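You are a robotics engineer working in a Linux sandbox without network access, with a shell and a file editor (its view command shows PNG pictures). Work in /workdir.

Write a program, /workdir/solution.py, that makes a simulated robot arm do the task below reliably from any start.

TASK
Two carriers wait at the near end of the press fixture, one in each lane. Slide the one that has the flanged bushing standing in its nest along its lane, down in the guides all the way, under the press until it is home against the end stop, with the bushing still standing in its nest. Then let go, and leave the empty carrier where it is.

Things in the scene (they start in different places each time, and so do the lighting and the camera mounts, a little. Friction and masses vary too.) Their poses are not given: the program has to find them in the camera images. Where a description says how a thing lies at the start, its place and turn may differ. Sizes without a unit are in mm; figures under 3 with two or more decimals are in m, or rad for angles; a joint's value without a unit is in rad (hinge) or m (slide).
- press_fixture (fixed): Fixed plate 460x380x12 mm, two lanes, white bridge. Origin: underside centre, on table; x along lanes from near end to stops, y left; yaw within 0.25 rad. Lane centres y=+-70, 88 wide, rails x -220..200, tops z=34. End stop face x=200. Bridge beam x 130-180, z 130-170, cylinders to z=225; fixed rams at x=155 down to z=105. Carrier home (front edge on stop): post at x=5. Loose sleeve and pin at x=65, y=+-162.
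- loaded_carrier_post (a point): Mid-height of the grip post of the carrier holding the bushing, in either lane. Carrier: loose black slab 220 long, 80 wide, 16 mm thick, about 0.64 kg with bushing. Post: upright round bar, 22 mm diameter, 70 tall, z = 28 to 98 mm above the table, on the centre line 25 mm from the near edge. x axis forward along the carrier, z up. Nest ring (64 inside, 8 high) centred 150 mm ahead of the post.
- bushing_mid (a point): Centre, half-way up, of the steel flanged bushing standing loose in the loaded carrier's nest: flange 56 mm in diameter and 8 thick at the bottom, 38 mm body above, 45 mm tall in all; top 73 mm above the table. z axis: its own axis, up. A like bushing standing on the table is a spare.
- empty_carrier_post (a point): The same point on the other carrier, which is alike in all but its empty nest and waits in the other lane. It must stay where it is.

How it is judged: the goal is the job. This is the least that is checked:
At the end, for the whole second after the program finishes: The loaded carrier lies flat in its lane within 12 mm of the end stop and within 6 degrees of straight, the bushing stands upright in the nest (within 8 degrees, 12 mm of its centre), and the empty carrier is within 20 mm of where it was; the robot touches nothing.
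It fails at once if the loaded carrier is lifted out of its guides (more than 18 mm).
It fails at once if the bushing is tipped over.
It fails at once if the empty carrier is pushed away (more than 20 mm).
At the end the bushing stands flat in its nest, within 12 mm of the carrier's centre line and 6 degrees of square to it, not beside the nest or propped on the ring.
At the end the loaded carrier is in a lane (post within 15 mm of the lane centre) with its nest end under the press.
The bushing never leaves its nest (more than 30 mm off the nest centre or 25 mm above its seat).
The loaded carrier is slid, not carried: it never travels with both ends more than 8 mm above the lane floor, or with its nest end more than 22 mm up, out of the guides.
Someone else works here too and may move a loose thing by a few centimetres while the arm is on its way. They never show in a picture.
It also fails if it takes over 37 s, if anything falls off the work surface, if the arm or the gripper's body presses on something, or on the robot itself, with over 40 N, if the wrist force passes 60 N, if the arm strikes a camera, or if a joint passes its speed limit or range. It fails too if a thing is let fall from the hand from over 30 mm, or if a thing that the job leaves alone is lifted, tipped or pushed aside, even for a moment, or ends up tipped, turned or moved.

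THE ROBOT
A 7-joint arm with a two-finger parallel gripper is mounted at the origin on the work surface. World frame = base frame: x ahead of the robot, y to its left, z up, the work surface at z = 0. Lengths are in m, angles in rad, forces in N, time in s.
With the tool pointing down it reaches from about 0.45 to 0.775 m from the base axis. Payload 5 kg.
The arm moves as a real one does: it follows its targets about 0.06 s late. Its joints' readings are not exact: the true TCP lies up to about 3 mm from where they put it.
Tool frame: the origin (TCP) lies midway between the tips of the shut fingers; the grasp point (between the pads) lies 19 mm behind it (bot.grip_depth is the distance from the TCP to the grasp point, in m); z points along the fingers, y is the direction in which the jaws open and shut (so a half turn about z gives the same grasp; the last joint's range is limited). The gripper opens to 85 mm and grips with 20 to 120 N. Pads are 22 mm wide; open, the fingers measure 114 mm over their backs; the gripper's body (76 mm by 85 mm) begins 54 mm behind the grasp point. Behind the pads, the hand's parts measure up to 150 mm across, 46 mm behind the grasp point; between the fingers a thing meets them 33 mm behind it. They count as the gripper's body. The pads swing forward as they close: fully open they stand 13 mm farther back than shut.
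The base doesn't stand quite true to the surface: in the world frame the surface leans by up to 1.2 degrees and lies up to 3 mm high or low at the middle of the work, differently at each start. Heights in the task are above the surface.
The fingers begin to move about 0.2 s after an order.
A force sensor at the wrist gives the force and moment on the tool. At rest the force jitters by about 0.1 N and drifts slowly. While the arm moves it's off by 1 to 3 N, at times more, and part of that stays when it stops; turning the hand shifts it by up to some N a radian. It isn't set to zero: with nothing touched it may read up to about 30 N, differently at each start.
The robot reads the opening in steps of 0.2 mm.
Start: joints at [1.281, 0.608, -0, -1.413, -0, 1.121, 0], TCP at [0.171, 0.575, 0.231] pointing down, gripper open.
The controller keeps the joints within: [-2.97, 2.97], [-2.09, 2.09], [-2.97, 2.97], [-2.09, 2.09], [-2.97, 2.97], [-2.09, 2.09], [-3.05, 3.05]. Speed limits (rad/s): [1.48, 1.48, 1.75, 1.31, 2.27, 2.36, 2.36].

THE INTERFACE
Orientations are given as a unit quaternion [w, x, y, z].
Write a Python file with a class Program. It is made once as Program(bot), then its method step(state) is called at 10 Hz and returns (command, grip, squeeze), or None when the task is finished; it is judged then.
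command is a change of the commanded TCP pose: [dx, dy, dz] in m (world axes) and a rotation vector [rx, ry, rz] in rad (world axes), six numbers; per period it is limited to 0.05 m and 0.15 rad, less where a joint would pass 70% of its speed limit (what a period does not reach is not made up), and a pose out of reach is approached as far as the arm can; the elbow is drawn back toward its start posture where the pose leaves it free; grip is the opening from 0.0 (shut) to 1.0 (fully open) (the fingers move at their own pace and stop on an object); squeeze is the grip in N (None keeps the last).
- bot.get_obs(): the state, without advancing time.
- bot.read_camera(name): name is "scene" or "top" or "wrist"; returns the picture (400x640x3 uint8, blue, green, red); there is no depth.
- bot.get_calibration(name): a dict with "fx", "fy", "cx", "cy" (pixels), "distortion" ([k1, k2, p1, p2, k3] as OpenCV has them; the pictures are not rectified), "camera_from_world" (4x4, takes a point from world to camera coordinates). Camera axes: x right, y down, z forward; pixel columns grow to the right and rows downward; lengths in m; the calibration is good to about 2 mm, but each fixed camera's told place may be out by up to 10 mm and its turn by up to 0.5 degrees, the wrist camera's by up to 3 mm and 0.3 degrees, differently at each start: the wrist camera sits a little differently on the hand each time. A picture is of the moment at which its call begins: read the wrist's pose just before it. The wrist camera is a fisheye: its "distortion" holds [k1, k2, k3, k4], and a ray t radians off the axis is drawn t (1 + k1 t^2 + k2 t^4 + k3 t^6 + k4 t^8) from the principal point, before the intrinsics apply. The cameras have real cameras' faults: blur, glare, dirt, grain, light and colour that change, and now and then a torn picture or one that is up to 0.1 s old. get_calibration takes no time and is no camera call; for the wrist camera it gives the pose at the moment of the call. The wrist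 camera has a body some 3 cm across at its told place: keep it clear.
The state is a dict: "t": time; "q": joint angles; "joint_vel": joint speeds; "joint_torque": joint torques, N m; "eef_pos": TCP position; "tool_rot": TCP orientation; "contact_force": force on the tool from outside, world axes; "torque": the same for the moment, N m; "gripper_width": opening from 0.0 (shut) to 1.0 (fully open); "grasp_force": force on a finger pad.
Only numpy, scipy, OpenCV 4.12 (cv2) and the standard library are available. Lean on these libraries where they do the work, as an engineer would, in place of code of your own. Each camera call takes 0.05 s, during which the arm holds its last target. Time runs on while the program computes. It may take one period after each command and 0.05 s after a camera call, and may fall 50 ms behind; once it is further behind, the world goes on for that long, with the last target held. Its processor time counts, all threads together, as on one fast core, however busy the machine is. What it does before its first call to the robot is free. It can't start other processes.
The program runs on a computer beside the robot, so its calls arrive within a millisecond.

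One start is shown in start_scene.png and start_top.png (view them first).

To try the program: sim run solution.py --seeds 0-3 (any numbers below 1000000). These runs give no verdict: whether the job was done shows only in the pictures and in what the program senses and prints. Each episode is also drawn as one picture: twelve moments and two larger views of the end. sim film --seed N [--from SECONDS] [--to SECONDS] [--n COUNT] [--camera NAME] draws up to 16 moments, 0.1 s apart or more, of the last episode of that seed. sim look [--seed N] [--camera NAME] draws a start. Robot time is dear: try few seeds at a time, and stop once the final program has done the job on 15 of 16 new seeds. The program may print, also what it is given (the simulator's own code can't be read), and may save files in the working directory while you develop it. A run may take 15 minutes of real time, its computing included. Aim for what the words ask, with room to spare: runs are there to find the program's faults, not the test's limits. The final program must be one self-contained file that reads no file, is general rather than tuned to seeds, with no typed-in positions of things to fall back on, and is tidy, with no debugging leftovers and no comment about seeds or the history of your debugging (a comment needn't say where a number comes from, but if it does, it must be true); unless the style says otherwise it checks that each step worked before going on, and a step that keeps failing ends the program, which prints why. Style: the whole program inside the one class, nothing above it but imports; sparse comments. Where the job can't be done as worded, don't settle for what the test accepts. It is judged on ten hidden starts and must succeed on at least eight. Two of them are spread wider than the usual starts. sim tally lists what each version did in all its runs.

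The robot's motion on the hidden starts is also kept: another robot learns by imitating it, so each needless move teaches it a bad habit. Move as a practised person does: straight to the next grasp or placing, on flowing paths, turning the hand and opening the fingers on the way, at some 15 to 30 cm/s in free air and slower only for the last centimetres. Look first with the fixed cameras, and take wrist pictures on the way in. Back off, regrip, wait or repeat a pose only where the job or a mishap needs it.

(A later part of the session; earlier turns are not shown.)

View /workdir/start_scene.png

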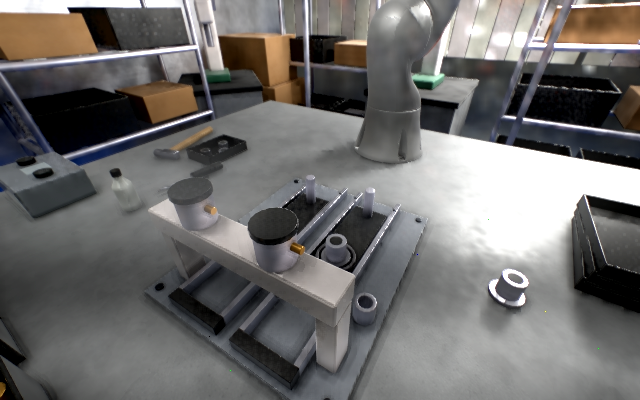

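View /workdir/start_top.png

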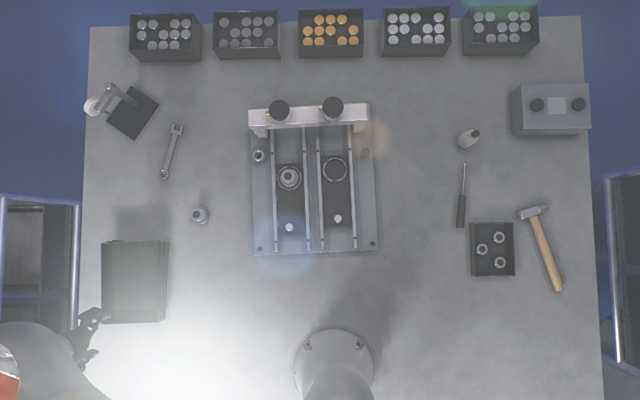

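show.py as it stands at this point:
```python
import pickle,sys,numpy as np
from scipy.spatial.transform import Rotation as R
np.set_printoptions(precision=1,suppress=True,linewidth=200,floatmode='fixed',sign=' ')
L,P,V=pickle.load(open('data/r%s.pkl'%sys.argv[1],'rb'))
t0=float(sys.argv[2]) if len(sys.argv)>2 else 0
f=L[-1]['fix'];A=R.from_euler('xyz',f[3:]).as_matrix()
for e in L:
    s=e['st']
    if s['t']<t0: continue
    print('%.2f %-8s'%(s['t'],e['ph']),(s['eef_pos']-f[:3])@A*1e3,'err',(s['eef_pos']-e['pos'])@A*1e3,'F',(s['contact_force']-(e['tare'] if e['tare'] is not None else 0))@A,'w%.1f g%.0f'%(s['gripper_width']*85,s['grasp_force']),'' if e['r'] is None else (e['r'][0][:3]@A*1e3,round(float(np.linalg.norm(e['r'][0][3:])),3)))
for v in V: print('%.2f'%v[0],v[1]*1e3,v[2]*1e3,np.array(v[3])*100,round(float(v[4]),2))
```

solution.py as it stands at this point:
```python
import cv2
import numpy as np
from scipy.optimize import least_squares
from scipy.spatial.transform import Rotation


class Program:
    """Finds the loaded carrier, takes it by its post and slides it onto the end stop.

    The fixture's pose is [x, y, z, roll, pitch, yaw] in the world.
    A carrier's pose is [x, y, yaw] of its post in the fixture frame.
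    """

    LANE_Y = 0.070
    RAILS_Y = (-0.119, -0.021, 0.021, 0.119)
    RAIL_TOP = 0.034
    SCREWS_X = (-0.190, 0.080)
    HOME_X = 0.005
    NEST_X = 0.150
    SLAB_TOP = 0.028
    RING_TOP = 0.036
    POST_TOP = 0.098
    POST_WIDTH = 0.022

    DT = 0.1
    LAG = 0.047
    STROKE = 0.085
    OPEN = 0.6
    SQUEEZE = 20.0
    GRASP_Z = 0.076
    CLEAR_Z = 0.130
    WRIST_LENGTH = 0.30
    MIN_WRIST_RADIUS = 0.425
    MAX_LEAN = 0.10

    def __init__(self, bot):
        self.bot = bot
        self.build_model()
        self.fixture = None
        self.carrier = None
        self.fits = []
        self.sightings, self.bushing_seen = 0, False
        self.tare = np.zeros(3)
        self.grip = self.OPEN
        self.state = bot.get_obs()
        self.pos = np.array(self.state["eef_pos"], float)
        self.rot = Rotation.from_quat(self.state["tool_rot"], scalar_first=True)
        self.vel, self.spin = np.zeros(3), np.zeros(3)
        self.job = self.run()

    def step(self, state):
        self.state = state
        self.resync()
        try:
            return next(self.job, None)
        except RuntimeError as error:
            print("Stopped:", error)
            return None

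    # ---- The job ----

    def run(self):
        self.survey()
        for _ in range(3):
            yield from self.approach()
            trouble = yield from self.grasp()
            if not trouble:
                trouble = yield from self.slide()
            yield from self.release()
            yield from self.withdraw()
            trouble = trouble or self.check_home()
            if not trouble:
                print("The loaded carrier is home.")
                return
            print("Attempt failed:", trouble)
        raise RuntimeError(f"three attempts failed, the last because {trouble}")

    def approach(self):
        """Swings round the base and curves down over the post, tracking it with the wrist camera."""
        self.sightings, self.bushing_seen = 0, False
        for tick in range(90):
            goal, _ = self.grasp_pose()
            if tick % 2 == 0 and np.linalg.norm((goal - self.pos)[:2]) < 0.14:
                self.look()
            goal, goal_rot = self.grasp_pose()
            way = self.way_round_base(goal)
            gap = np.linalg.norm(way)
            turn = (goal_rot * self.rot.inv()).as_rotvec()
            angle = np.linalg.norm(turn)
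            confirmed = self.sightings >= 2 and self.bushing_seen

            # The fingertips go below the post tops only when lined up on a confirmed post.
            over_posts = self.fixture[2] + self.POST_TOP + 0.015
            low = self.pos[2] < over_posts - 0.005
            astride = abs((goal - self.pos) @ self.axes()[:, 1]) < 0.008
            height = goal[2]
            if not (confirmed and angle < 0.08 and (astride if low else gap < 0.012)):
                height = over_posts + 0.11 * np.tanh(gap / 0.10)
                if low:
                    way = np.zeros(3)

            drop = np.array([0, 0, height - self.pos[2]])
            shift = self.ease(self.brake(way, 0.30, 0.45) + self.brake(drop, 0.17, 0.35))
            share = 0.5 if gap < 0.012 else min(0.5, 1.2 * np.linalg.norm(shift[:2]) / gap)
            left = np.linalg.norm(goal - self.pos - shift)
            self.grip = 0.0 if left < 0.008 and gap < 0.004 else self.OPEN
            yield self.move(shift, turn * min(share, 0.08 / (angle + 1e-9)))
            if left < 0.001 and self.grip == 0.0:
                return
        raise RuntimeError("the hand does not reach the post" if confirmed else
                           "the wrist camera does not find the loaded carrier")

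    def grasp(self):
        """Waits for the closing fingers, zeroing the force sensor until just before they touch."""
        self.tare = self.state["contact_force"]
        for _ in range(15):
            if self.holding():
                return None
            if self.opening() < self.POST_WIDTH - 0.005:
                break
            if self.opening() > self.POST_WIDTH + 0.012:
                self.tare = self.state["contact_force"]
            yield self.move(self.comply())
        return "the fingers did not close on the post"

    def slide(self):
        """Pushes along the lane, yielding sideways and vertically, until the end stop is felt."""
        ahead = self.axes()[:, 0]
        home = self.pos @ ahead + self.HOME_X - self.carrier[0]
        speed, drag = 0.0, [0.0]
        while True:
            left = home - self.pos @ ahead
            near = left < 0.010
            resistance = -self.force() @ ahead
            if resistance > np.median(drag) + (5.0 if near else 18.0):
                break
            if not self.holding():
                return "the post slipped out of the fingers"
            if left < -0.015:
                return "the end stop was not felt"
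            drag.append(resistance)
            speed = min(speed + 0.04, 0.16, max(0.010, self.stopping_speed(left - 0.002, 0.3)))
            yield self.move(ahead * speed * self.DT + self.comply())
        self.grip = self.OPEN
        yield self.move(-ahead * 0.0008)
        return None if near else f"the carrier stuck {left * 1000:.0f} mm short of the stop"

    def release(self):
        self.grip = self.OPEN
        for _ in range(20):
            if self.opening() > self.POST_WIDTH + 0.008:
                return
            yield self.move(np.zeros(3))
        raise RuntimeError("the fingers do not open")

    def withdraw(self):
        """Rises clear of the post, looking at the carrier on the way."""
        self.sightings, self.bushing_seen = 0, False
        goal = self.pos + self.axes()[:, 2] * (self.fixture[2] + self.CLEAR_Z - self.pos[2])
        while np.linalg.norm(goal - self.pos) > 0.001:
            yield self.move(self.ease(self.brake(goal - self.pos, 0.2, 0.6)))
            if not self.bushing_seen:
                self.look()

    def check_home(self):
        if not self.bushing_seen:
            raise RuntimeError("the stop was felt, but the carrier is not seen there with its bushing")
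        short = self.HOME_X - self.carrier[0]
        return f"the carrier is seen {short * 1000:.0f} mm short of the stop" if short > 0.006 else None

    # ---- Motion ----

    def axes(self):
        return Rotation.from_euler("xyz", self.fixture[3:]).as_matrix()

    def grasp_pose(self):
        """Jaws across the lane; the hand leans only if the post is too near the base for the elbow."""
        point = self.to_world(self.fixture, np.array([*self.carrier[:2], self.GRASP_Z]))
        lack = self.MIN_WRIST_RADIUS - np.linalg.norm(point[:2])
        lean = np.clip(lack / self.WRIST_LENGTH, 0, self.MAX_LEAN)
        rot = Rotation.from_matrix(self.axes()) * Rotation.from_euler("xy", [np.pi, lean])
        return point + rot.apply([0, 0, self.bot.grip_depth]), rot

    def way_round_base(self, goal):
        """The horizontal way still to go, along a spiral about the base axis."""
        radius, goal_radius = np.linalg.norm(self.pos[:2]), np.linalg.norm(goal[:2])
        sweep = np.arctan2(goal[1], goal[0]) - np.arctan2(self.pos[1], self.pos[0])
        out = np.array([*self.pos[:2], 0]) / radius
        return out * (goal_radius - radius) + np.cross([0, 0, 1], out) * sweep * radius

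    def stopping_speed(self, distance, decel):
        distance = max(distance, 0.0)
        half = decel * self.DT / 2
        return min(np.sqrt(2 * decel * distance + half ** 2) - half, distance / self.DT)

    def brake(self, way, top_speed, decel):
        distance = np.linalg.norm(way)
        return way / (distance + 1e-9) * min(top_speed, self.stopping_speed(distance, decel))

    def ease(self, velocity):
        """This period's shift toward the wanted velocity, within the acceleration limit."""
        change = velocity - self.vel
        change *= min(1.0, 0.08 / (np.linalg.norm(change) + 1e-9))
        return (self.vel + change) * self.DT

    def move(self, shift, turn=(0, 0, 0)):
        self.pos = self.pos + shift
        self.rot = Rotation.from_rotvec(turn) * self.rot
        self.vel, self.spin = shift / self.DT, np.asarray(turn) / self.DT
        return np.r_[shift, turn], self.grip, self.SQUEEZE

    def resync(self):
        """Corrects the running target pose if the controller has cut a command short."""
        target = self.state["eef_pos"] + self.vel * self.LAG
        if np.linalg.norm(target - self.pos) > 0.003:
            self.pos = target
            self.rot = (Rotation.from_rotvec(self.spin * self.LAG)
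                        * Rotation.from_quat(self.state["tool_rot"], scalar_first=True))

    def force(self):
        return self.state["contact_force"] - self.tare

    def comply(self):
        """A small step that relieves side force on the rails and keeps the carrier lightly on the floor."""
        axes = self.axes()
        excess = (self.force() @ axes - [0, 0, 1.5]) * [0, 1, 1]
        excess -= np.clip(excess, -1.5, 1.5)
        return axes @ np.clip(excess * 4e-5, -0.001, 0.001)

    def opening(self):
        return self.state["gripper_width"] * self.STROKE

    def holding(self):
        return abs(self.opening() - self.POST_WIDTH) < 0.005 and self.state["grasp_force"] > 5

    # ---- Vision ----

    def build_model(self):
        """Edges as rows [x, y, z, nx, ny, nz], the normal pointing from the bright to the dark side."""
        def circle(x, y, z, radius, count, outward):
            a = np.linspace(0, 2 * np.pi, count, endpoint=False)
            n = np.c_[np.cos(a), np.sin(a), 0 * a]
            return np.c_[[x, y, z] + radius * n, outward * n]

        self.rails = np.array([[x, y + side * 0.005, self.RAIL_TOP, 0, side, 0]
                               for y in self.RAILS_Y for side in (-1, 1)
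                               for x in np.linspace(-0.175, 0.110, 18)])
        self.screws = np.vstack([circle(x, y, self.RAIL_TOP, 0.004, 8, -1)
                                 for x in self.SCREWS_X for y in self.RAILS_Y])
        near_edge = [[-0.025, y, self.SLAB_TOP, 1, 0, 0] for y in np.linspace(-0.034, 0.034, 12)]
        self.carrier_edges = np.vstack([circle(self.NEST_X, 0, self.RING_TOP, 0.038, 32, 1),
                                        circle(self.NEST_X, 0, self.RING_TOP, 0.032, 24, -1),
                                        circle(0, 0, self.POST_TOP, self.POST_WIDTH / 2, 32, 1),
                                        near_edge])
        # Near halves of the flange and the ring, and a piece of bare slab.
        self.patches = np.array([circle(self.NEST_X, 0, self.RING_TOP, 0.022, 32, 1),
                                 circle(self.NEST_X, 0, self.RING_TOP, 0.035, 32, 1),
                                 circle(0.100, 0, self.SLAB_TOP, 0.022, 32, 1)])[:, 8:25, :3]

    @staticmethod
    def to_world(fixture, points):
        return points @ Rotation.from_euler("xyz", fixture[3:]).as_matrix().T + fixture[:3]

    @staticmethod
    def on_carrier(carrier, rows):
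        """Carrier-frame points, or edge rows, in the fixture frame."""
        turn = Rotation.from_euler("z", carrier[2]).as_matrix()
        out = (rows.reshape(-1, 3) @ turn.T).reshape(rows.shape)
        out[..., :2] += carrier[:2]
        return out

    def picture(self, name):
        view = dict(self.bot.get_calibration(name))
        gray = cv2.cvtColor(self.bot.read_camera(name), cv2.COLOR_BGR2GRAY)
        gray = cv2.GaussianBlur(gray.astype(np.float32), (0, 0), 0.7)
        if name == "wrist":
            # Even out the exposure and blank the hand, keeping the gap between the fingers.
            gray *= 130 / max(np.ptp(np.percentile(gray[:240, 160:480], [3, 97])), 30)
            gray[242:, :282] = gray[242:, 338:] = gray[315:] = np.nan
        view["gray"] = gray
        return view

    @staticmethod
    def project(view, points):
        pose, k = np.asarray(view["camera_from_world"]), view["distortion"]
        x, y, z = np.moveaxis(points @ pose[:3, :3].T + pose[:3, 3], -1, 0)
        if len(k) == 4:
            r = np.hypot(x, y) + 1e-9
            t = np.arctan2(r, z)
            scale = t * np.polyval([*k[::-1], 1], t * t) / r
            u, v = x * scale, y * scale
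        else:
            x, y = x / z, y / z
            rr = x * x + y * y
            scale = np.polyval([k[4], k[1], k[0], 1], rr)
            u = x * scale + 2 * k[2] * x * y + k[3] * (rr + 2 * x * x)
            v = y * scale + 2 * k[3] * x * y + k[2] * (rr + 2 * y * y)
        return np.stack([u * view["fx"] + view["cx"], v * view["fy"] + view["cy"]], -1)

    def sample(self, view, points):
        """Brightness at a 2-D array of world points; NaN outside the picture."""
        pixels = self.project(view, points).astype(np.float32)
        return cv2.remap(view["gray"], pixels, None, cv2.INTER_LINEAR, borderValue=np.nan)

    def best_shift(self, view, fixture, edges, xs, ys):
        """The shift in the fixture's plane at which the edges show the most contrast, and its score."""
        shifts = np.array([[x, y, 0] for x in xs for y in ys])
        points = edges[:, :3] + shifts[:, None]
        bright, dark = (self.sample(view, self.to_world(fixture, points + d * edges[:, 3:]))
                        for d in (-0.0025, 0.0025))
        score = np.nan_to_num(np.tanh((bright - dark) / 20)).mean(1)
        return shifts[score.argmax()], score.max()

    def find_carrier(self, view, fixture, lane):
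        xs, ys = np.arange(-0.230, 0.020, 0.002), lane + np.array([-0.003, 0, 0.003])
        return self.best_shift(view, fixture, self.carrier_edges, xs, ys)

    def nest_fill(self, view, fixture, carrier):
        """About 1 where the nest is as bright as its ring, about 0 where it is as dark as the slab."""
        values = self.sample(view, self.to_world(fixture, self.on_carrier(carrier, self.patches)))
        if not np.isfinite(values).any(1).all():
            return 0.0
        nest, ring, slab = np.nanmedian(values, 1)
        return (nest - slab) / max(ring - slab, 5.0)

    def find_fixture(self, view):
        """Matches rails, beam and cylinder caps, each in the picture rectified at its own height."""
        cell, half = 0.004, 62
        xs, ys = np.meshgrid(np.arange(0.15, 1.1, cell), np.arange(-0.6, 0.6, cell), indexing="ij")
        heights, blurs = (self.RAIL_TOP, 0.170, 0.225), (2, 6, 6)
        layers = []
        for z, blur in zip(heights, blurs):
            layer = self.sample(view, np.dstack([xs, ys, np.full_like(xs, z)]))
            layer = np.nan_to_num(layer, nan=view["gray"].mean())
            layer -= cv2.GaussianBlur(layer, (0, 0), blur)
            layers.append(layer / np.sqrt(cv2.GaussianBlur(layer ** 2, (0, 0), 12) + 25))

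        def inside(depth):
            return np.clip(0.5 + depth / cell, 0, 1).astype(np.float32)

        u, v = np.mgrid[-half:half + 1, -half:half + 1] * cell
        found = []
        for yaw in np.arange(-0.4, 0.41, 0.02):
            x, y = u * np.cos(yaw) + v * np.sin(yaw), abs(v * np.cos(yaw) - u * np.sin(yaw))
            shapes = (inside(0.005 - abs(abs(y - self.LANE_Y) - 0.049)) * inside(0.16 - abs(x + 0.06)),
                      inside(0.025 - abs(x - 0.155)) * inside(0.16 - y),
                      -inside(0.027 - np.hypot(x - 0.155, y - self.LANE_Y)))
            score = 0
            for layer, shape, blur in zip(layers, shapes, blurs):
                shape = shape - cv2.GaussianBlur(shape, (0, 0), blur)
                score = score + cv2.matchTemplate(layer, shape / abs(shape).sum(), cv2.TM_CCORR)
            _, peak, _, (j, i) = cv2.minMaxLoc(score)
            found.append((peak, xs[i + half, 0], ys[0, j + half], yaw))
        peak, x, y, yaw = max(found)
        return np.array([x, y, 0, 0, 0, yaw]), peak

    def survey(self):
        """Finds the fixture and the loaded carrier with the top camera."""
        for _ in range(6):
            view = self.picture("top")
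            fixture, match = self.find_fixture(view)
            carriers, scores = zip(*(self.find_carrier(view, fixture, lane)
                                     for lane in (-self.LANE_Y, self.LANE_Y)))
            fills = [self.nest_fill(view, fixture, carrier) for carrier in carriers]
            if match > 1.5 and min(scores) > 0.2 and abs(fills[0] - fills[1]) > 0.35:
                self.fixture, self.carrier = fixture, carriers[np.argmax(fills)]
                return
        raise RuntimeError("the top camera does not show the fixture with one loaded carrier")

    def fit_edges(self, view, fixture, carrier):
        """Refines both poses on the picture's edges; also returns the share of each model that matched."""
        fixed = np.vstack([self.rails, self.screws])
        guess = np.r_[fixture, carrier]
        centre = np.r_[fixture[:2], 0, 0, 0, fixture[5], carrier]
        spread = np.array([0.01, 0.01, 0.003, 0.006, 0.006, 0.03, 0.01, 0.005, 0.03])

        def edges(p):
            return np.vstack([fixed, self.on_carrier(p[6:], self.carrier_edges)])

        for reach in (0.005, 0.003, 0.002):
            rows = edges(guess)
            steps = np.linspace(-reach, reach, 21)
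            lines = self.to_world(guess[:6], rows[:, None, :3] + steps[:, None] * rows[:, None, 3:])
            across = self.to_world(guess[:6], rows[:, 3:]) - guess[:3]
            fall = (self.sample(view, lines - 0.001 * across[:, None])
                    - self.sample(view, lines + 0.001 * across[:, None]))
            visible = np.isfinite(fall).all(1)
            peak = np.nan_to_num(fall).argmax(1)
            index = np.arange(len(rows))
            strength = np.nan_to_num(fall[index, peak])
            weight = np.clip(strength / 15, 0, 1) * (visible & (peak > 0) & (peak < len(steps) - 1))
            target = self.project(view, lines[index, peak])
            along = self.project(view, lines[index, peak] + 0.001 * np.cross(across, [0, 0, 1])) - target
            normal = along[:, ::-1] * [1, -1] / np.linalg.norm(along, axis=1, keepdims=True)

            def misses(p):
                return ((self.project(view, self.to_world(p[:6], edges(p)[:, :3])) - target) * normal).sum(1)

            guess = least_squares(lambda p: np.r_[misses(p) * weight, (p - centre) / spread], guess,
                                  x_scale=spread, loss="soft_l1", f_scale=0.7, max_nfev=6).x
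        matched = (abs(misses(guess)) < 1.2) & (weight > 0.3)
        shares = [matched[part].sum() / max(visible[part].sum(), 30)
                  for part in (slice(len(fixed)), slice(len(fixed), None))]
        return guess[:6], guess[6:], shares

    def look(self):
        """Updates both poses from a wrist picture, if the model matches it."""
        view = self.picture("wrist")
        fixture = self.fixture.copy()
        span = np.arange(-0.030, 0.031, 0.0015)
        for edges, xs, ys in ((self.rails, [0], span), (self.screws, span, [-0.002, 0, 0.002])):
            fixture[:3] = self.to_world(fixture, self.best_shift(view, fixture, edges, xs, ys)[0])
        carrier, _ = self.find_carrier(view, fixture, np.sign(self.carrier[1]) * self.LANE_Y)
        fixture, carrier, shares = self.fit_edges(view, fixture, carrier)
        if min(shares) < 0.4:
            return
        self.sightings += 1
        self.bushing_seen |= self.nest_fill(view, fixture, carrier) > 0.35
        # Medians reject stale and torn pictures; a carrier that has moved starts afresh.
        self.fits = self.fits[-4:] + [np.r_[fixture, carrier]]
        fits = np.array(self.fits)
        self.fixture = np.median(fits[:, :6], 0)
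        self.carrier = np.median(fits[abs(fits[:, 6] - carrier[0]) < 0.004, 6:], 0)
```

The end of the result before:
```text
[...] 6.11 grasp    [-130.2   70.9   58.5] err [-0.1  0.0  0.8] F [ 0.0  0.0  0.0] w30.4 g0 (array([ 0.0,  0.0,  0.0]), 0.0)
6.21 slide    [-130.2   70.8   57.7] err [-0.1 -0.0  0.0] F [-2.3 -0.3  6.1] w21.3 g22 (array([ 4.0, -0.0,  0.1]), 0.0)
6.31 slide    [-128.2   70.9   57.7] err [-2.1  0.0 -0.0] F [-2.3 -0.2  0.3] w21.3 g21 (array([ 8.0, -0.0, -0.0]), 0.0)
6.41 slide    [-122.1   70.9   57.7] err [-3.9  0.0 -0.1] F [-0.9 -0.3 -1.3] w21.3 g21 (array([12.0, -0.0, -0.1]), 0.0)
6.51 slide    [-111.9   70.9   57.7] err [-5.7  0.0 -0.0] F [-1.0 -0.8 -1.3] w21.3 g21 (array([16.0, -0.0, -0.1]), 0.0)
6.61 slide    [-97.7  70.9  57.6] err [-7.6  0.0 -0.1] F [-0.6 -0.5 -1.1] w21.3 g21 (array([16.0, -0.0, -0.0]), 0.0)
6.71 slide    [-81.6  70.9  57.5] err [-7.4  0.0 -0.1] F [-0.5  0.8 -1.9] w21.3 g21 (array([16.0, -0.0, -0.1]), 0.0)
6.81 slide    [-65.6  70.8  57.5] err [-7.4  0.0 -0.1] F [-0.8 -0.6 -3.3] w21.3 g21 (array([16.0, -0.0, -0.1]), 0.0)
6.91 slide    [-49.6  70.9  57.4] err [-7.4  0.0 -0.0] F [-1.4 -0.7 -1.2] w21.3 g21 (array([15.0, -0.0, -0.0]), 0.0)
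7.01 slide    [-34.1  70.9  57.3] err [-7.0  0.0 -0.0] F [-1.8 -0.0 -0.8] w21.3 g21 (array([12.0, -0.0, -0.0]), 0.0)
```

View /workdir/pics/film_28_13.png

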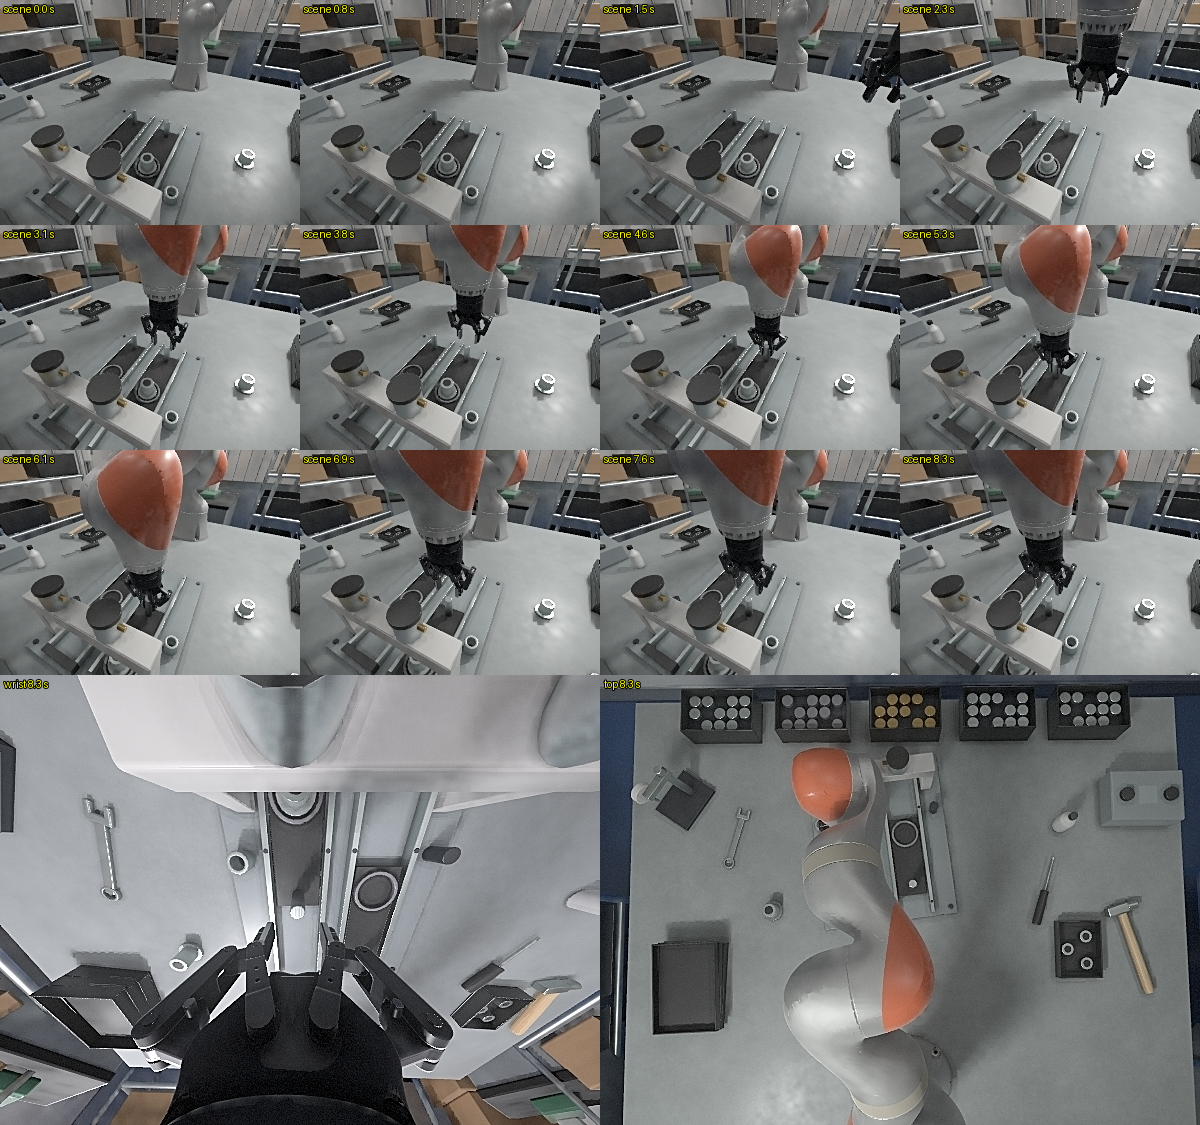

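```bash
cd /workdir; python3 - <<'E'
s=open('solution.py').read()
old=s[s.index("            # The fingertips go below"):s.index("            drop = np.array")]
s=s.replace(old,'''            # The fingertips go below the post tops only when astride the line of a confirmed post.
            astride = abs((goal - self.pos) @ self.axes()[:, 1]) < 0.010 and gap < 0.06 and angle < 0.08
            height = goal[2]
            if not (confirmed and astride):
                over_posts = self.fixture[2] + self.POST_TOP + 0.015
                height = over_posts + 0.11 * np.tanh(gap / 0.10)
                if self.pos[2] < over_posts - 0.005:
                    way = np.zeros(3)

''')
s=s.replace("""        change *= min(1.0, 0.08 / (np.linalg.norm(change) + 1e-9))
""","""        change[:2] *= min(1.0, 0.07 / (np.linalg.norm(change[:2]) + 1e-9))
        change[2] = np.clip(change[2], -0.07, 0.07)
""")
open('solution.py','w').write(s)
E
rm data/r*; (cat solution.py wrap.txt; sed -n '/^B2=Program/,$p' devA.py | grep -v MIN_WRIST) > devC.py; sim run devC.py --seeds 13 | head -5;  python3 show.py 12228 2.4 | head -16;  sim run solution.py --seeds 100-115 | grep -v drawn; cat solution.py
```

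```text
seed 13: ran (7.76 s, 0.11 s of it while the program computed)
  peaks (forces smoothed over 0.04 s; joint_speed as a share of its limit): {'wrist_N': 20.48, 'joint_speed': 0.47}
  printed:
    The loaded carrier is home.
    12228 x [-134, -135, -134, -134, -134, -133, -134, 5] minshare [0.59, 0.6, 0.8, 0.91, 0.86, 0.72, 0.65, 0.52] fill [1.3, 1.5, 1.6] last [[ 4.6 68.8 11.6]]
2.46 approach [-97.8 118.9 191.4] err [-0.4  9.7  5.5] F [  0.9  20.7   5.6] w51.1 g0 (array([  0.4, -16.6, -13.5]), 0.019)
2.61 approach [-96.9 100.4 178.8] err [ 0.1  7.8  6.3] F [  1.2  22.7   7.2] w51.1 g0 (array([ -0.1, -12.1, -14.2]), 0.009)
2.71 approach [-96.9  85.9 164.8] err [ 0.2  5.4  6.6] F [  2.3  20.3   5.5] w51.1 g0 (array([ -0.9,  -7.6, -13.9]), 0.004)
2.86 approach [-97.4  76.3 150.8] err [ 0.7  3.5  6.5] F [  1.8  21.2   7.0] w51.1 g0 (array([ -0.3,  -2.7, -17.0]), 0.002)
2.96 approach [-98.1  71.2 135.2] err [ 0.3  1.0  7.9] F [  1.5  20.9   6.5] w51.1 g0 (array([ -7.2,  -1.3, -17.1]), 0.001)
3.11 approach [-101.8   69.4  118.1] err [ 3.7  0.5  7.9] F [  0.4  20.9   7.6] w51.1 g0 (array([-13.7,   1.0, -17.1]), 0.001)
3.21 approach [-112.7   69.3  100.9] err [ 6.6 -0.6  7.8] F [  1.6  20.1   6.9] w51.1 g0 (array([ -9.0,   0.5, -14.2]), 0.004)
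3.36 approach [-123.9   70.2   85.5] err [ 4.4 -0.3  6.6] F [  1.3  21.3   6.4] w51.1 g0 (array([ -4.5,   0.2, -10.7]), 0.002)
3.46 approach [-130.7   70.6   73.0] err [ 2.0 -0.1  4.8] F [  0.4  21.3   5.8] w51.1 g0 (array([-1.0,  0.3, -7.1]), 0.002)
3.61 approach [-133.2   70.8   64.4] err [ 0.5 -0.1  3.3] F [  1.4  20.9   6.3] w51.1 g0 (array([ 0.0, -0.0, -3.6]), 0.001)
3.71 grasp    [-133.8   70.9   59.1] err [-0.1  0.0  1.6] F [ 0.0  0.0  0.0] w51.1 g0 (array([ 0.0,  0.0,  0.0]), 0.0)
3.81 grasp    [-133.8   70.9   57.4] err [-0.1 -0.0 -0.1] F [ 0.0  0.0  0.0] w37.8 g0 (array([ 0.0,  0.0,  0.0]), 0.0)
3.91 grasp    [-133.7   70.9   57.5] err [ 0.0  0.0 -0.0] F [ 0.3  0.3  0.2] w22.8 g0 (array([ 0.0,  0.0,  0.0]), 0.0)
4.01 slide    [-133.7   70.9   57.6] err [ 0.0  0.0  0.0] F [-0.9  0.2  2.5] w21.3 g21 (array([ 4.0, -0.0,  0.0]), 0.0)
4.11 slide    [-131.8   70.9   57.6] err [-2.1  0.0  0.0] F [-2.9 -0.0  2.6] w21.3 g22 (array([ 8.0, -0.0,  0.0]), 0.0)
4.21 slide    [-125.6   70.9   57.5] err [-3.9  0.0  0.0] F [-2.6  0.4  0.8] w21.3 g21 (array([12.0, -0.0,  0.0]), 0.0)
seed 100: ran (7.87 s, 0.12 s of it while the program computed)
  peaks (forces smoothed over 0.04 s; joint_speed as a share of its limit): {'wrist_N': 19.68, 'joint_speed': 0.42}
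  printed:
    The loaded carrier is home.
seed 101: ran (7.76 s, 0.11 s of it while the program computed)
  peaks (forces smoothed over 0.04 s; joint_speed as a share of its limit): {'wrist_N': 18.11, 'joint_speed': 0.39}
  printed:
    The loaded carrier is home.
seed 102: ran (8.5 s, 0.1 s of it while the program computed)
  peaks (forces smoothed over 0.04 s; joint_speed as a share of its limit): {'wrist_N': 12.11, 'joint_speed': 0.38}
  printed:
    The loaded carrier is home.
seed 103: ran (7.8 s, 0.1 s of it while the program computed)
  peaks (forces smoothed over 0.04 s; joint_speed as a share of its limit): {'wrist_N': 11.19, 'joint_speed': 0.45}
  printed:
    The loaded carrier is home.
seed 104: ran (7.65 s, 0.1 s of it while the program computed)
  peaks (forces smoothed over 0.04 s; joint_speed as a share of its limit): {'wrist_N': 11.64, 'joint_speed': 0.47}
  printed:
    The loaded carrier is home.
seed 105: ran (8.26 s, 0.11 s of it while the program computed)
  peaks (forces smoothed over 0.04 s; joint_speed as a share of its limit): {'wrist_N': 18.1, 'joint_speed': 0.38}
  printed:
    The loaded carrier is home.
seed 106: ran (7.86 s, 0.11 s of it while the program computed)
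  peaks (forces smoothed over 0.04 s; joint_speed as a share of its limit): {'wrist_N': 22.53, 'joint_speed': 0.42}
  printed:
    The loaded carrier is home.
seed 107: ran (7.56 s, 0.11 s of it while the program computed)
  peaks (forces smoothed over 0.04 s; joint_speed as a share of its limit): {'wrist_N': 12.42, 'joint_speed': 0.47}
  printed:
    The loaded carrier is home.
seed 108: ran (8.17 s, 0.07 s of it while the program computed)
  peaks (forces smoothed over 0.04 s; joint_speed as a share of its limit): {'wrist_N': 23.6, 'joint_speed': 0.41}
  printed:
    The loaded carrier is home.
seed 109: ran (7.04 s, 0.09 s of it while the program computed)
  peaks (forces smoothed over 0.04 s; joint_speed as a share of its limit): {'wrist_N': 18.57, 'joint_speed': 0.34}
  printed:
    The loaded carrier is home.
seed 110: ran (8.2 s, 0.05 s of it while the program computed)
  peaks (forces smoothed over 0.04 s; joint_speed as a share of its limit): {'wrist_N': 16.85, 'joint_speed': 0.47}
  printed:
    The loaded carrier is home.
seed 111: ran (8.01 s, 0.06 s of it while the program computed)
  peaks (forces smoothed over 0.04 s; joint_speed as a share of its limit): {'wrist_N': 13.28, 'joint_speed': 0.42}
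  printed:
    The loaded carrier is home.
seed 112: ran (8.41 s, 0.11 s of it while the program computed)
  peaks (forces smoothed over 0.04 s; joint_speed as a share of its limit): {'wrist_N': 32.0, 'joint_speed': 0.44}
  printed:
    The loaded carrier is home.
seed 113: ran (8.15 s, 0.1 s of it while the program computed)
  peaks (forces smoothed over 0.04 s; joint_speed as a share of its limit): {'wrist_N': 17.85, 'joint_speed': 0.43}
  printed:
    The loaded carrier is home.
seed 114: ran (7.95 s, 0.1 s of it while the program computed)
  peaks (forces smoothed over 0.04 s; joint_speed as a share of its limit): {'wrist_N': 19.83, 'joint_speed': 0.42}
  printed:
    The loaded carrier is home.
seed 115: ran (8.15 s, 0.1 s of it while the program computed)
  peaks (forces smoothed over 0.04 s; joint_speed as a share of its limit): {'wrist_N': 11.99, 'joint_speed': 0.39}
  printed:
    The loaded carrier is home.
16 run
import cv2
import numpy as np
from scipy.optimize import least_squares
from scipy.spatial.transform import Rotation


class Program:
    """Finds the loaded carrier, takes it by its post and slides it onto the end stop.

    The fixture's pose is [x, y, z, roll, pitch, yaw] in the world.
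    A carrier's pose is [x, y, yaw] of its post in the fixture frame.
    """

    LANE_Y = 0.070
    RAILS_Y = (-0.119, -0.021, 0.021, 0.119)
    RAIL_TOP = 0.034
    SCREWS_X = (-0.190, 0.080)
    HOME_X = 0.005
    NEST_X = 0.150
    SLAB_TOP = 0.028
    RING_TOP = 0.036
    POST_TOP = 0.098
    POST_WIDTH = 0.022

    DT = 0.1
    LAG = 0.047
    STROKE = 0.085
    OPEN = 0.6
    SQUEEZE = 20.0
    GRASP_Z = 0.076
    CLEAR_Z = 0.130
    WRIST_LENGTH = 0.30
    MIN_WRIST_RADIUS = 0.425
    MAX_LEAN = 0.10

    def __init__(self, bot):
        self.bot = bot
        self.build_model()
        self.fixture = None
        self.carrier = None
        self.fits = []
        self.sightings, self.bushing_seen = 0, False
        self.tare = np.zeros(3)
        self.grip = self.OPEN
        self.state = bot.get_obs()
        self.pos = np.array(self.state["eef_pos"], float)
        self.rot = Rotation.from_quat(self.state["tool_rot"], scalar_first=True)
        self.vel, self.spin = np.zeros(3), np.zeros(3)
        self.job = self.run()

    def step(self, state):
        self.state = state
        self.resync()
        try:
            return next(self.job, None)
        except RuntimeError as error:
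            print("Stopped:", error)
            return None

    # ---- The job ----

    def run(self):
        self.survey()
        for _ in range(3):
            yield from self.approach()
            trouble = yield from self.grasp()
            if not trouble:
                trouble = yield from self.slide()
            yield from self.release()
            yield from self.withdraw()
            trouble = trouble or self.check_home()
            if not trouble:
                print("The loaded carrier is home.")
                return
            print("Attempt failed:", trouble)
        raise RuntimeError(f"three attempts failed, the last because {trouble}")

    def approach(self):
        """Swings round the base and curves down over the post, tracking it with the wrist camera."""
        self.sightings, self.bushing_seen = 0, False
        for tick in range(90):
            goal, _ = self.grasp_pose()
            if tick % 2 == 0 and np.linalg.norm((goal - self.pos)[:2]) < 0.14:
                self.look()
            goal, goal_rot = self.grasp_pose()
            way = self.way_round_base(goal)
            gap = np.linalg.norm(way)
            turn = (goal_rot * self.rot.inv()).as_rotvec()
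            angle = np.linalg.norm(turn)
            confirmed = self.sightings >= 2 and self.bushing_seen

            # The fingertips go below the post tops only when astride the line of a confirmed post.
            astride = abs((goal - self.pos) @ self.axes()[:, 1]) < 0.010 and gap < 0.06 and angle < 0.08
            height = goal[2]
            if not (confirmed and astride):
                over_posts = self.fixture[2] + self.POST_TOP + 0.015
                height = over_posts + 0.11 * np.tanh(gap / 0.10)
                if self.pos[2] < over_posts - 0.005:
                    way = np.zeros(3)

            drop = np.array([0, 0, height - self.pos[2]])
            shift = self.ease(self.brake(way, 0.30, 0.45) + self.brake(drop, 0.17, 0.35))
            share = 0.5 if gap < 0.012 else min(0.5, 1.2 * np.linalg.norm(shift[:2]) / gap)
            left = np.linalg.norm(goal - self.pos - shift)
            self.grip = 0.0 if left < 0.008 and gap < 0.004 else self.OPEN
            yield self.move(shift, turn * min(share, 0.08 / (angle + 1e-9)))
            if left < 0.001 and self.grip == 0.0:
                return
        raise RuntimeError("the hand does not reach the post" if confirmed else
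                           "the wrist camera does not find the loaded carrier")

    def grasp(self):
        """Waits for the closing fingers, zeroing the force sensor until just before they touch."""
        self.tare = self.state["contact_force"]
        for _ in range(15):
            if self.holding():
                return None
            if self.opening() < self.POST_WIDTH - 0.005:
                break
            if self.opening() > self.POST_WIDTH + 0.012:
                self.tare = self.state["contact_force"]
            yield self.move(self.comply())
        return "the fingers did not close on the post"

    def slide(self):
        """Pushes along the lane, yielding sideways and vertically, until the end stop is felt."""
        ahead = self.axes()[:, 0]
        home = self.pos @ ahead + self.HOME_X - self.carrier[0]
        speed, drag = 0.0, [0.0]
        while True:
            left = home - self.pos @ ahead
            near = left < 0.010
            resistance = -self.force() @ ahead
            if resistance > np.median(drag) + (5.0 if near else 18.0):
                break
            if not self.holding():
                return "the post slipped out of the fingers"
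            if left < -0.015:
                return "the end stop was not felt"
            drag.append(resistance)
            speed = min(speed + 0.04, 0.16, max(0.010, self.stopping_speed(left - 0.002, 0.3)))
            yield self.move(ahead * speed * self.DT + self.comply())
        self.grip = self.OPEN
        yield self.move(-ahead * 0.0008)
        return None if near else f"the carrier stuck {left * 1000:.0f} mm short of the stop"

    def release(self):
        self.grip = self.OPEN
        for _ in range(20):
            if self.opening() > self.POST_WIDTH + 0.008:
                return
            yield self.move(np.zeros(3))
        raise RuntimeError("the fingers do not open")

    def withdraw(self):
        """Rises clear of the post, looking at the carrier on the way."""
        self.sightings, self.bushing_seen = 0, False
        goal = self.pos + self.axes()[:, 2] * (self.fixture[2] + self.CLEAR_Z - self.pos[2])
        while np.linalg.norm(goal - self.pos) > 0.001:
            yield self.move(self.ease(self.brake(goal - self.pos, 0.2, 0.6)))
            if not self.bushing_seen:
                self.look()

    def check_home(self):
        if not self.bushing_seen:
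            raise RuntimeError("the stop was felt, but the carrier is not seen there with its bushing")
        short = self.HOME_X - self.carrier[0]
        return f"the carrier is seen {short * 1000:.0f} mm short of the stop" if short > 0.006 else None

    # ---- Motion ----

    def axes(self):
        return Rotation.from_euler("xyz", self.fixture[3:]).as_matrix()

    def grasp_pose(self):
        """Jaws across the lane; the hand leans only if the post is too near the base for the elbow."""
        point = self.to_world(self.fixture, np.array([*self.carrier[:2], self.GRASP_Z]))
        lack = self.MIN_WRIST_RADIUS - np.linalg.norm(point[:2])
        lean = np.clip(lack / self.WRIST_LENGTH, 0, self.MAX_LEAN)
        rot = Rotation.from_matrix(self.axes()) * Rotation.from_euler("xy", [np.pi, lean])
        return point + rot.apply([0, 0, self.bot.grip_depth]), rot

    def way_round_base(self, goal):
        """The horizontal way still to go, along a spiral about the base axis."""
        radius, goal_radius = np.linalg.norm(self.pos[:2]), np.linalg.norm(goal[:2])
        sweep = np.arctan2(goal[1], goal[0]) - np.arctan2(self.pos[1], self.pos[0])
        out = np.array([*self.pos[:2], 0]) / radius
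        return out * (goal_radius - radius) + np.cross([0, 0, 1], out) * sweep * radius

    def stopping_speed(self, distance, decel):
        distance = max(distance, 0.0)
        half = decel * self.DT / 2
        return min(np.sqrt(2 * decel * distance + half ** 2) - half, distance / self.DT)

    def brake(self, way, top_speed, decel):
        distance = np.linalg.norm(way)
        return way / (distance + 1e-9) * min(top_speed, self.stopping_speed(distance, decel))

    def ease(self, velocity):
        """This period's shift toward the wanted velocity, within the acceleration limit."""
        change = velocity - self.vel
        change[:2] *= min(1.0, 0.07 / (np.linalg.norm(change[:2]) + 1e-9))
        change[2] = np.clip(change[2], -0.07, 0.07)
        return (self.vel + change) * self.DT

    def move(self, shift, turn=(0, 0, 0)):
        self.pos = self.pos + shift
        self.rot = Rotation.from_rotvec(turn) * self.rot
        self.vel, self.spin = shift / self.DT, np.asarray(turn) / self.DT
        return np.r_[shift, turn], self.grip, self.SQUEEZE

    def resync(self):
        """Corrects the running target pose if the controller has cut a command short."""
        target = self.state["eef_pos"] + self.vel * self.LAG
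        if np.linalg.norm(target - self.pos) > 0.003:
            self.pos = target
            self.rot = (Rotation.from_rotvec(self.spin * self.LAG)
                        * Rotation.from_quat(self.state["tool_rot"], scalar_first=True))

    def force(self):
        return self.state["contact_force"] - self.tare

    def comply(self):
        """A small step that relieves side force on the rails and keeps the carrier lightly on the floor."""
        axes = self.axes()
        excess = (self.force() @ axes - [0, 0, 1.5]) * [0, 1, 1]
        excess -= np.clip(excess, -1.5, 1.5)
        return axes @ np.clip(excess * 4e-5, -0.001, 0.001)

    def opening(self):
        return self.state["gripper_width"] * self.STROKE

    def holding(self):
        return abs(self.opening() - self.POST_WIDTH) < 0.005 and self.state["grasp_force"] > 5

    # ---- Vision ----

    def build_model(self):
        """Edges as rows [x, y, z, nx, ny, nz], the normal pointing from the bright to the dark side."""
        def circle(x, y, z, radius, count, outward):
            a = np.linspace(0, 2 * np.pi, count, endpoint=False)
            n = np.c_[np.cos(a), np.sin(a), 0 * a]
            return np.c_[[x, y, z] + radius * n, outward * n]

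        self.rails = np.array([[x, y + side * 0.005, self.RAIL_TOP, 0, side, 0]
                               for y in self.RAILS_Y for side in (-1, 1)
                               for x in np.linspace(-0.175, 0.110, 18)])
        self.screws = np.vstack([circle(x, y, self.RAIL_TOP, 0.004, 8, -1)
                                 for x in self.SCREWS_X for y in self.RAILS_Y])
        near_edge = [[-0.025, y, self.SLAB_TOP, 1, 0, 0] for y in np.linspace(-0.034, 0.034, 12)]
        self.carrier_edges = np.vstack([circle(self.NEST_X, 0, self.RING_TOP, 0.038, 32, 1),
                                        circle(self.NEST_X, 0, self.RING_TOP, 0.032, 24, -1),
                                        circle(0, 0, self.POST_TOP, self.POST_WIDTH / 2, 32, 1),
                                        near_edge])
        # Near halves of the flange and the ring, and a piece of bare slab.
        self.patches = np.array([circle(self.NEST_X, 0, self.RING_TOP, 0.022, 32, 1),
                                 circle(self.NEST_X, 0, self.RING_TOP, 0.035, 32, 1),
                                 circle(0.100, 0, self.SLAB_TOP, 0.022, 32, 1)])[:, 8:25, :3]

    @staticmethod
    def to_world(fixture, points):
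        return points @ Rotation.from_euler("xyz", fixture[3:]).as_matrix().T + fixture[:3]

    @staticmethod
    def on_carrier(carrier, rows):
        """Carrier-frame points, or edge rows, in the fixture frame."""
        turn = Rotation.from_euler("z", carrier[2]).as_matrix()
        out = (rows.reshape(-1, 3) @ turn.T).reshape(rows.shape)
        out[..., :2] += carrier[:2]
        return out

    def picture(self, name):
        view = dict(self.bot.get_calibration(name))
        gray = cv2.cvtColor(self.bot.read_camera(name), cv2.COLOR_BGR2GRAY)
        gray = cv2.GaussianBlur(gray.astype(np.float32), (0, 0), 0.7)
        if name == "wrist":
            # Even out the exposure and blank the hand, keeping the gap between the fingers.
            gray *= 130 / max(np.ptp(np.percentile(gray[:240, 160:480], [3, 97])), 30)
            gray[242:, :282] = gray[242:, 338:] = gray[315:] = np.nan
        view["gray"] = gray
        return view

    @staticmethod
    def project(view, points):
        pose, k = np.asarray(view["camera_from_world"]), view["distortion"]
        x, y, z = np.moveaxis(points @ pose[:3, :3].T + pose[:3, 3], -1, 0)
        if len(k) == 4:
            r = np.hypot(x, y) + 1e-9
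            t = np.arctan2(r, z)
            scale = t * np.polyval([*k[::-1], 1], t * t) / r
            u, v = x * scale, y * scale
        else:
            x, y = x / z, y / z
            rr = x * x + y * y
            scale = np.polyval([k[4], k[1], k[0], 1], rr)
            u = x * scale + 2 * k[2] * x * y + k[3] * (rr + 2 * x * x)
            v = y * scale + 2 * k[3] * x * y + k[2] * (rr + 2 * y * y)
        return np.stack([u * view["fx"] + view["cx"], v * view["fy"] + view["cy"]], -1)

    def sample(self, view, points):
        """Brightness at a 2-D array of world points; NaN outside the picture."""
        pixels = self.project(view, points).astype(np.float32)
        return cv2.remap(view["gray"], pixels, None, cv2.INTER_LINEAR, borderValue=np.nan)

    def best_shift(self, view, fixture, edges, xs, ys):
        """The shift in the fixture's plane at which the edges show the most contrast, and its score."""
        shifts = np.array([[x, y, 0] for x in xs for y in ys])
        points = edges[:, :3] + shifts[:, None]
        bright, dark = (self.sample(view, self.to_world(fixture, points + d * edges[:, 3:]))
                        for d in (-0.0025, 0.0025))
        score = np.nan_to_num(np.tanh((bright - dark) / 20)).mean(1)
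        return shifts[score.argmax()], score.max()

    def find_carrier(self, view, fixture, lane):
        xs, ys = np.arange(-0.230, 0.020, 0.002), lane + np.array([-0.003, 0, 0.003])
        return self.best_shift(view, fixture, self.carrier_edges, xs, ys)

    def nest_fill(self, view, fixture, carrier):
        """About 1 where the nest is as bright as its ring, about 0 where it is as dark as the slab."""
        values = self.sample(view, self.to_world(fixture, self.on_carrier(carrier, self.patches)))
        if not np.isfinite(values).any(1).all():
            return 0.0
        nest, ring, slab = np.nanmedian(values, 1)
        return (nest - slab) / max(ring - slab, 5.0)

    def find_fixture(self, view):
        """Matches rails, beam and cylinder caps, each in the picture rectified at its own height."""
        cell, half = 0.004, 62
        xs, ys = np.meshgrid(np.arange(0.15, 1.1, cell), np.arange(-0.6, 0.6, cell), indexing="ij")
        heights, blurs = (self.RAIL_TOP, 0.170, 0.225), (2, 6, 6)
        layers = []
        for z, blur in zip(heights, blurs):
            layer = self.sample(view, np.dstack([xs, ys, np.full_like(xs, z)]))
            layer = np.nan_to_num(layer, nan=view["gray"].mean())
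            layer -= cv2.GaussianBlur(layer, (0, 0), blur)
            layers.append(layer / np.sqrt(cv2.GaussianBlur(layer ** 2, (0, 0), 12) + 25))

        def inside(depth):
            return np.clip(0.5 + depth / cell, 0, 1).astype(np.float32)

        u, v = np.mgrid[-half:half + 1, -half:half + 1] * cell
        found = []
        for yaw in np.arange(-0.4, 0.41, 0.02):
            x, y = u * np.cos(yaw) + v * np.sin(yaw), abs(v * np.cos(yaw) - u * np.sin(yaw))
            shapes = (inside(0.005 - abs(abs(y - self.LANE_Y) - 0.049)) * inside(0.16 - abs(x + 0.06)),
                      inside(0.025 - abs(x - 0.155)) * inside(0.16 - y),
                      -inside(0.027 - np.hypot(x - 0.155, y - self.LANE_Y)))
            score = 0
            for layer, shape, blur in zip(layers, shapes, blurs):
                shape = shape - cv2.GaussianBlur(shape, (0, 0), blur)
                score = score + cv2.matchTemplate(layer, shape / abs(shape).sum(), cv2.TM_CCORR)
            _, peak, _, (j, i) = cv2.minMaxLoc(score)
            found.append((peak, xs[i + half, 0], ys[0, j + half], yaw))
        peak, x, y, yaw = max(found)
        return np.array([x, y, 0, 0, 0, yaw]), peak

    def survey(self):
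        """Finds the fixture and the loaded carrier with the top camera."""
        for _ in range(6):
            view = self.picture("top")
            fixture, match = self.find_fixture(view)
            carriers, scores = zip(*(self.find_carrier(view, fixture, lane)
                                     for lane in (-self.LANE_Y, self.LANE_Y)))
            fills = [self.nest_fill(view, fixture, carrier) for carrier in carriers]
            if match > 1.5 and min(scores) > 0.2 and abs(fills[0] - fills[1]) > 0.35:
                self.fixture, self.carrier = fixture, carriers[np.argmax(fills)]
                return
        raise RuntimeError("the top camera does not show the fixture with one loaded carrier")

    def fit_edges(self, view, fixture, carrier):
        """Refines both poses on the picture's edges; also returns the share of each model that matched."""
        fixed = np.vstack([self.rails, self.screws])
        guess = np.r_[fixture, carrier]
        centre = np.r_[fixture[:2], 0, 0, 0, fixture[5], carrier]
        spread = np.array([0.01, 0.01, 0.003, 0.006, 0.006, 0.03, 0.01, 0.005, 0.03])

        def edges(p):
            return np.vstack([fixed, self.on_carrier(p[6:], self.carrier_edges)])

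        for reach in (0.005, 0.003, 0.002):
            rows = edges(guess)
            steps = np.linspace(-reach, reach, 21)
            lines = self.to_world(guess[:6], rows[:, None, :3] + steps[:, None] * rows[:, None, 3:])
            across = self.to_world(guess[:6], rows[:, 3:]) - guess[:3]
            fall = (self.sample(view, lines - 0.001 * across[:, None])
                    - self.sample(view, lines + 0.001 * across[:, None]))
            visible = np.isfinite(fall).all(1)
            peak = np.nan_to_num(fall).argmax(1)
            index = np.arange(len(rows))
            strength = np.nan_to_num(fall[index, peak])
            weight = np.clip(strength / 15, 0, 1) * (visible & (peak > 0) & (peak < len(steps) - 1))
            target = self.project(view, lines[index, peak])
            along = self.project(view, lines[index, peak] + 0.001 * np.cross(across, [0, 0, 1])) - target
            normal = along[:, ::-1] * [1, -1] / np.linalg.norm(along, axis=1, keepdims=True)

            def misses(p):
                return ((self.project(view, self.to_world(p[:6], edges(p)[:, :3])) - target) * normal).sum(1)

            guess = least_squares(lambda p: np.r_[misses(p) * weight, (p - centre) / spread], guess,
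                                  x_scale=spread, loss="soft_l1", f_scale=0.7, max_nfev=6).x
        matched = (abs(misses(guess)) < 1.2) & (weight > 0.3)
        shares = [matched[part].sum() / max(visible[part].sum(), 30)
                  for part in (slice(len(fixed)), slice(len(fixed), None))]
        return guess[:6], guess[6:], shares

    def look(self):
        """Updates both poses from a wrist picture, if the model matches it."""
        view = self.picture("wrist")
        fixture = self.fixture.copy()
        span = np.arange(-0.030, 0.031, 0.0015)
        for edges, xs, ys in ((self.rails, [0], span), (self.screws, span, [-0.002, 0, 0.002])):
            fixture[:3] = self.to_world(fixture, self.best_shift(view, fixture, edges, xs, ys)[0])
        carrier, _ = self.find_carrier(view, fixture, np.sign(self.carrier[1]) * self.LANE_Y)
        fixture, carrier, shares = self.fit_edges(view, fixture, carrier)
        if min(shares) < 0.4:
            return
        self.sightings += 1
        self.bushing_seen |= self.nest_fill(view, fixture, carrier) > 0.35
        # Medians reject stale and torn pictures; a carrier that has moved starts afresh.
        self.fits = self.fits[-4:] + [np.r_[fixture, carrier]]
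        fits = np.array(self.fits)
        self.fixture = np.median(fits[:, :6], 0)
        self.carrier = np.median(fits[abs(fits[:, 6] - carrier[0]) < 0.004, 6:], 0)
```

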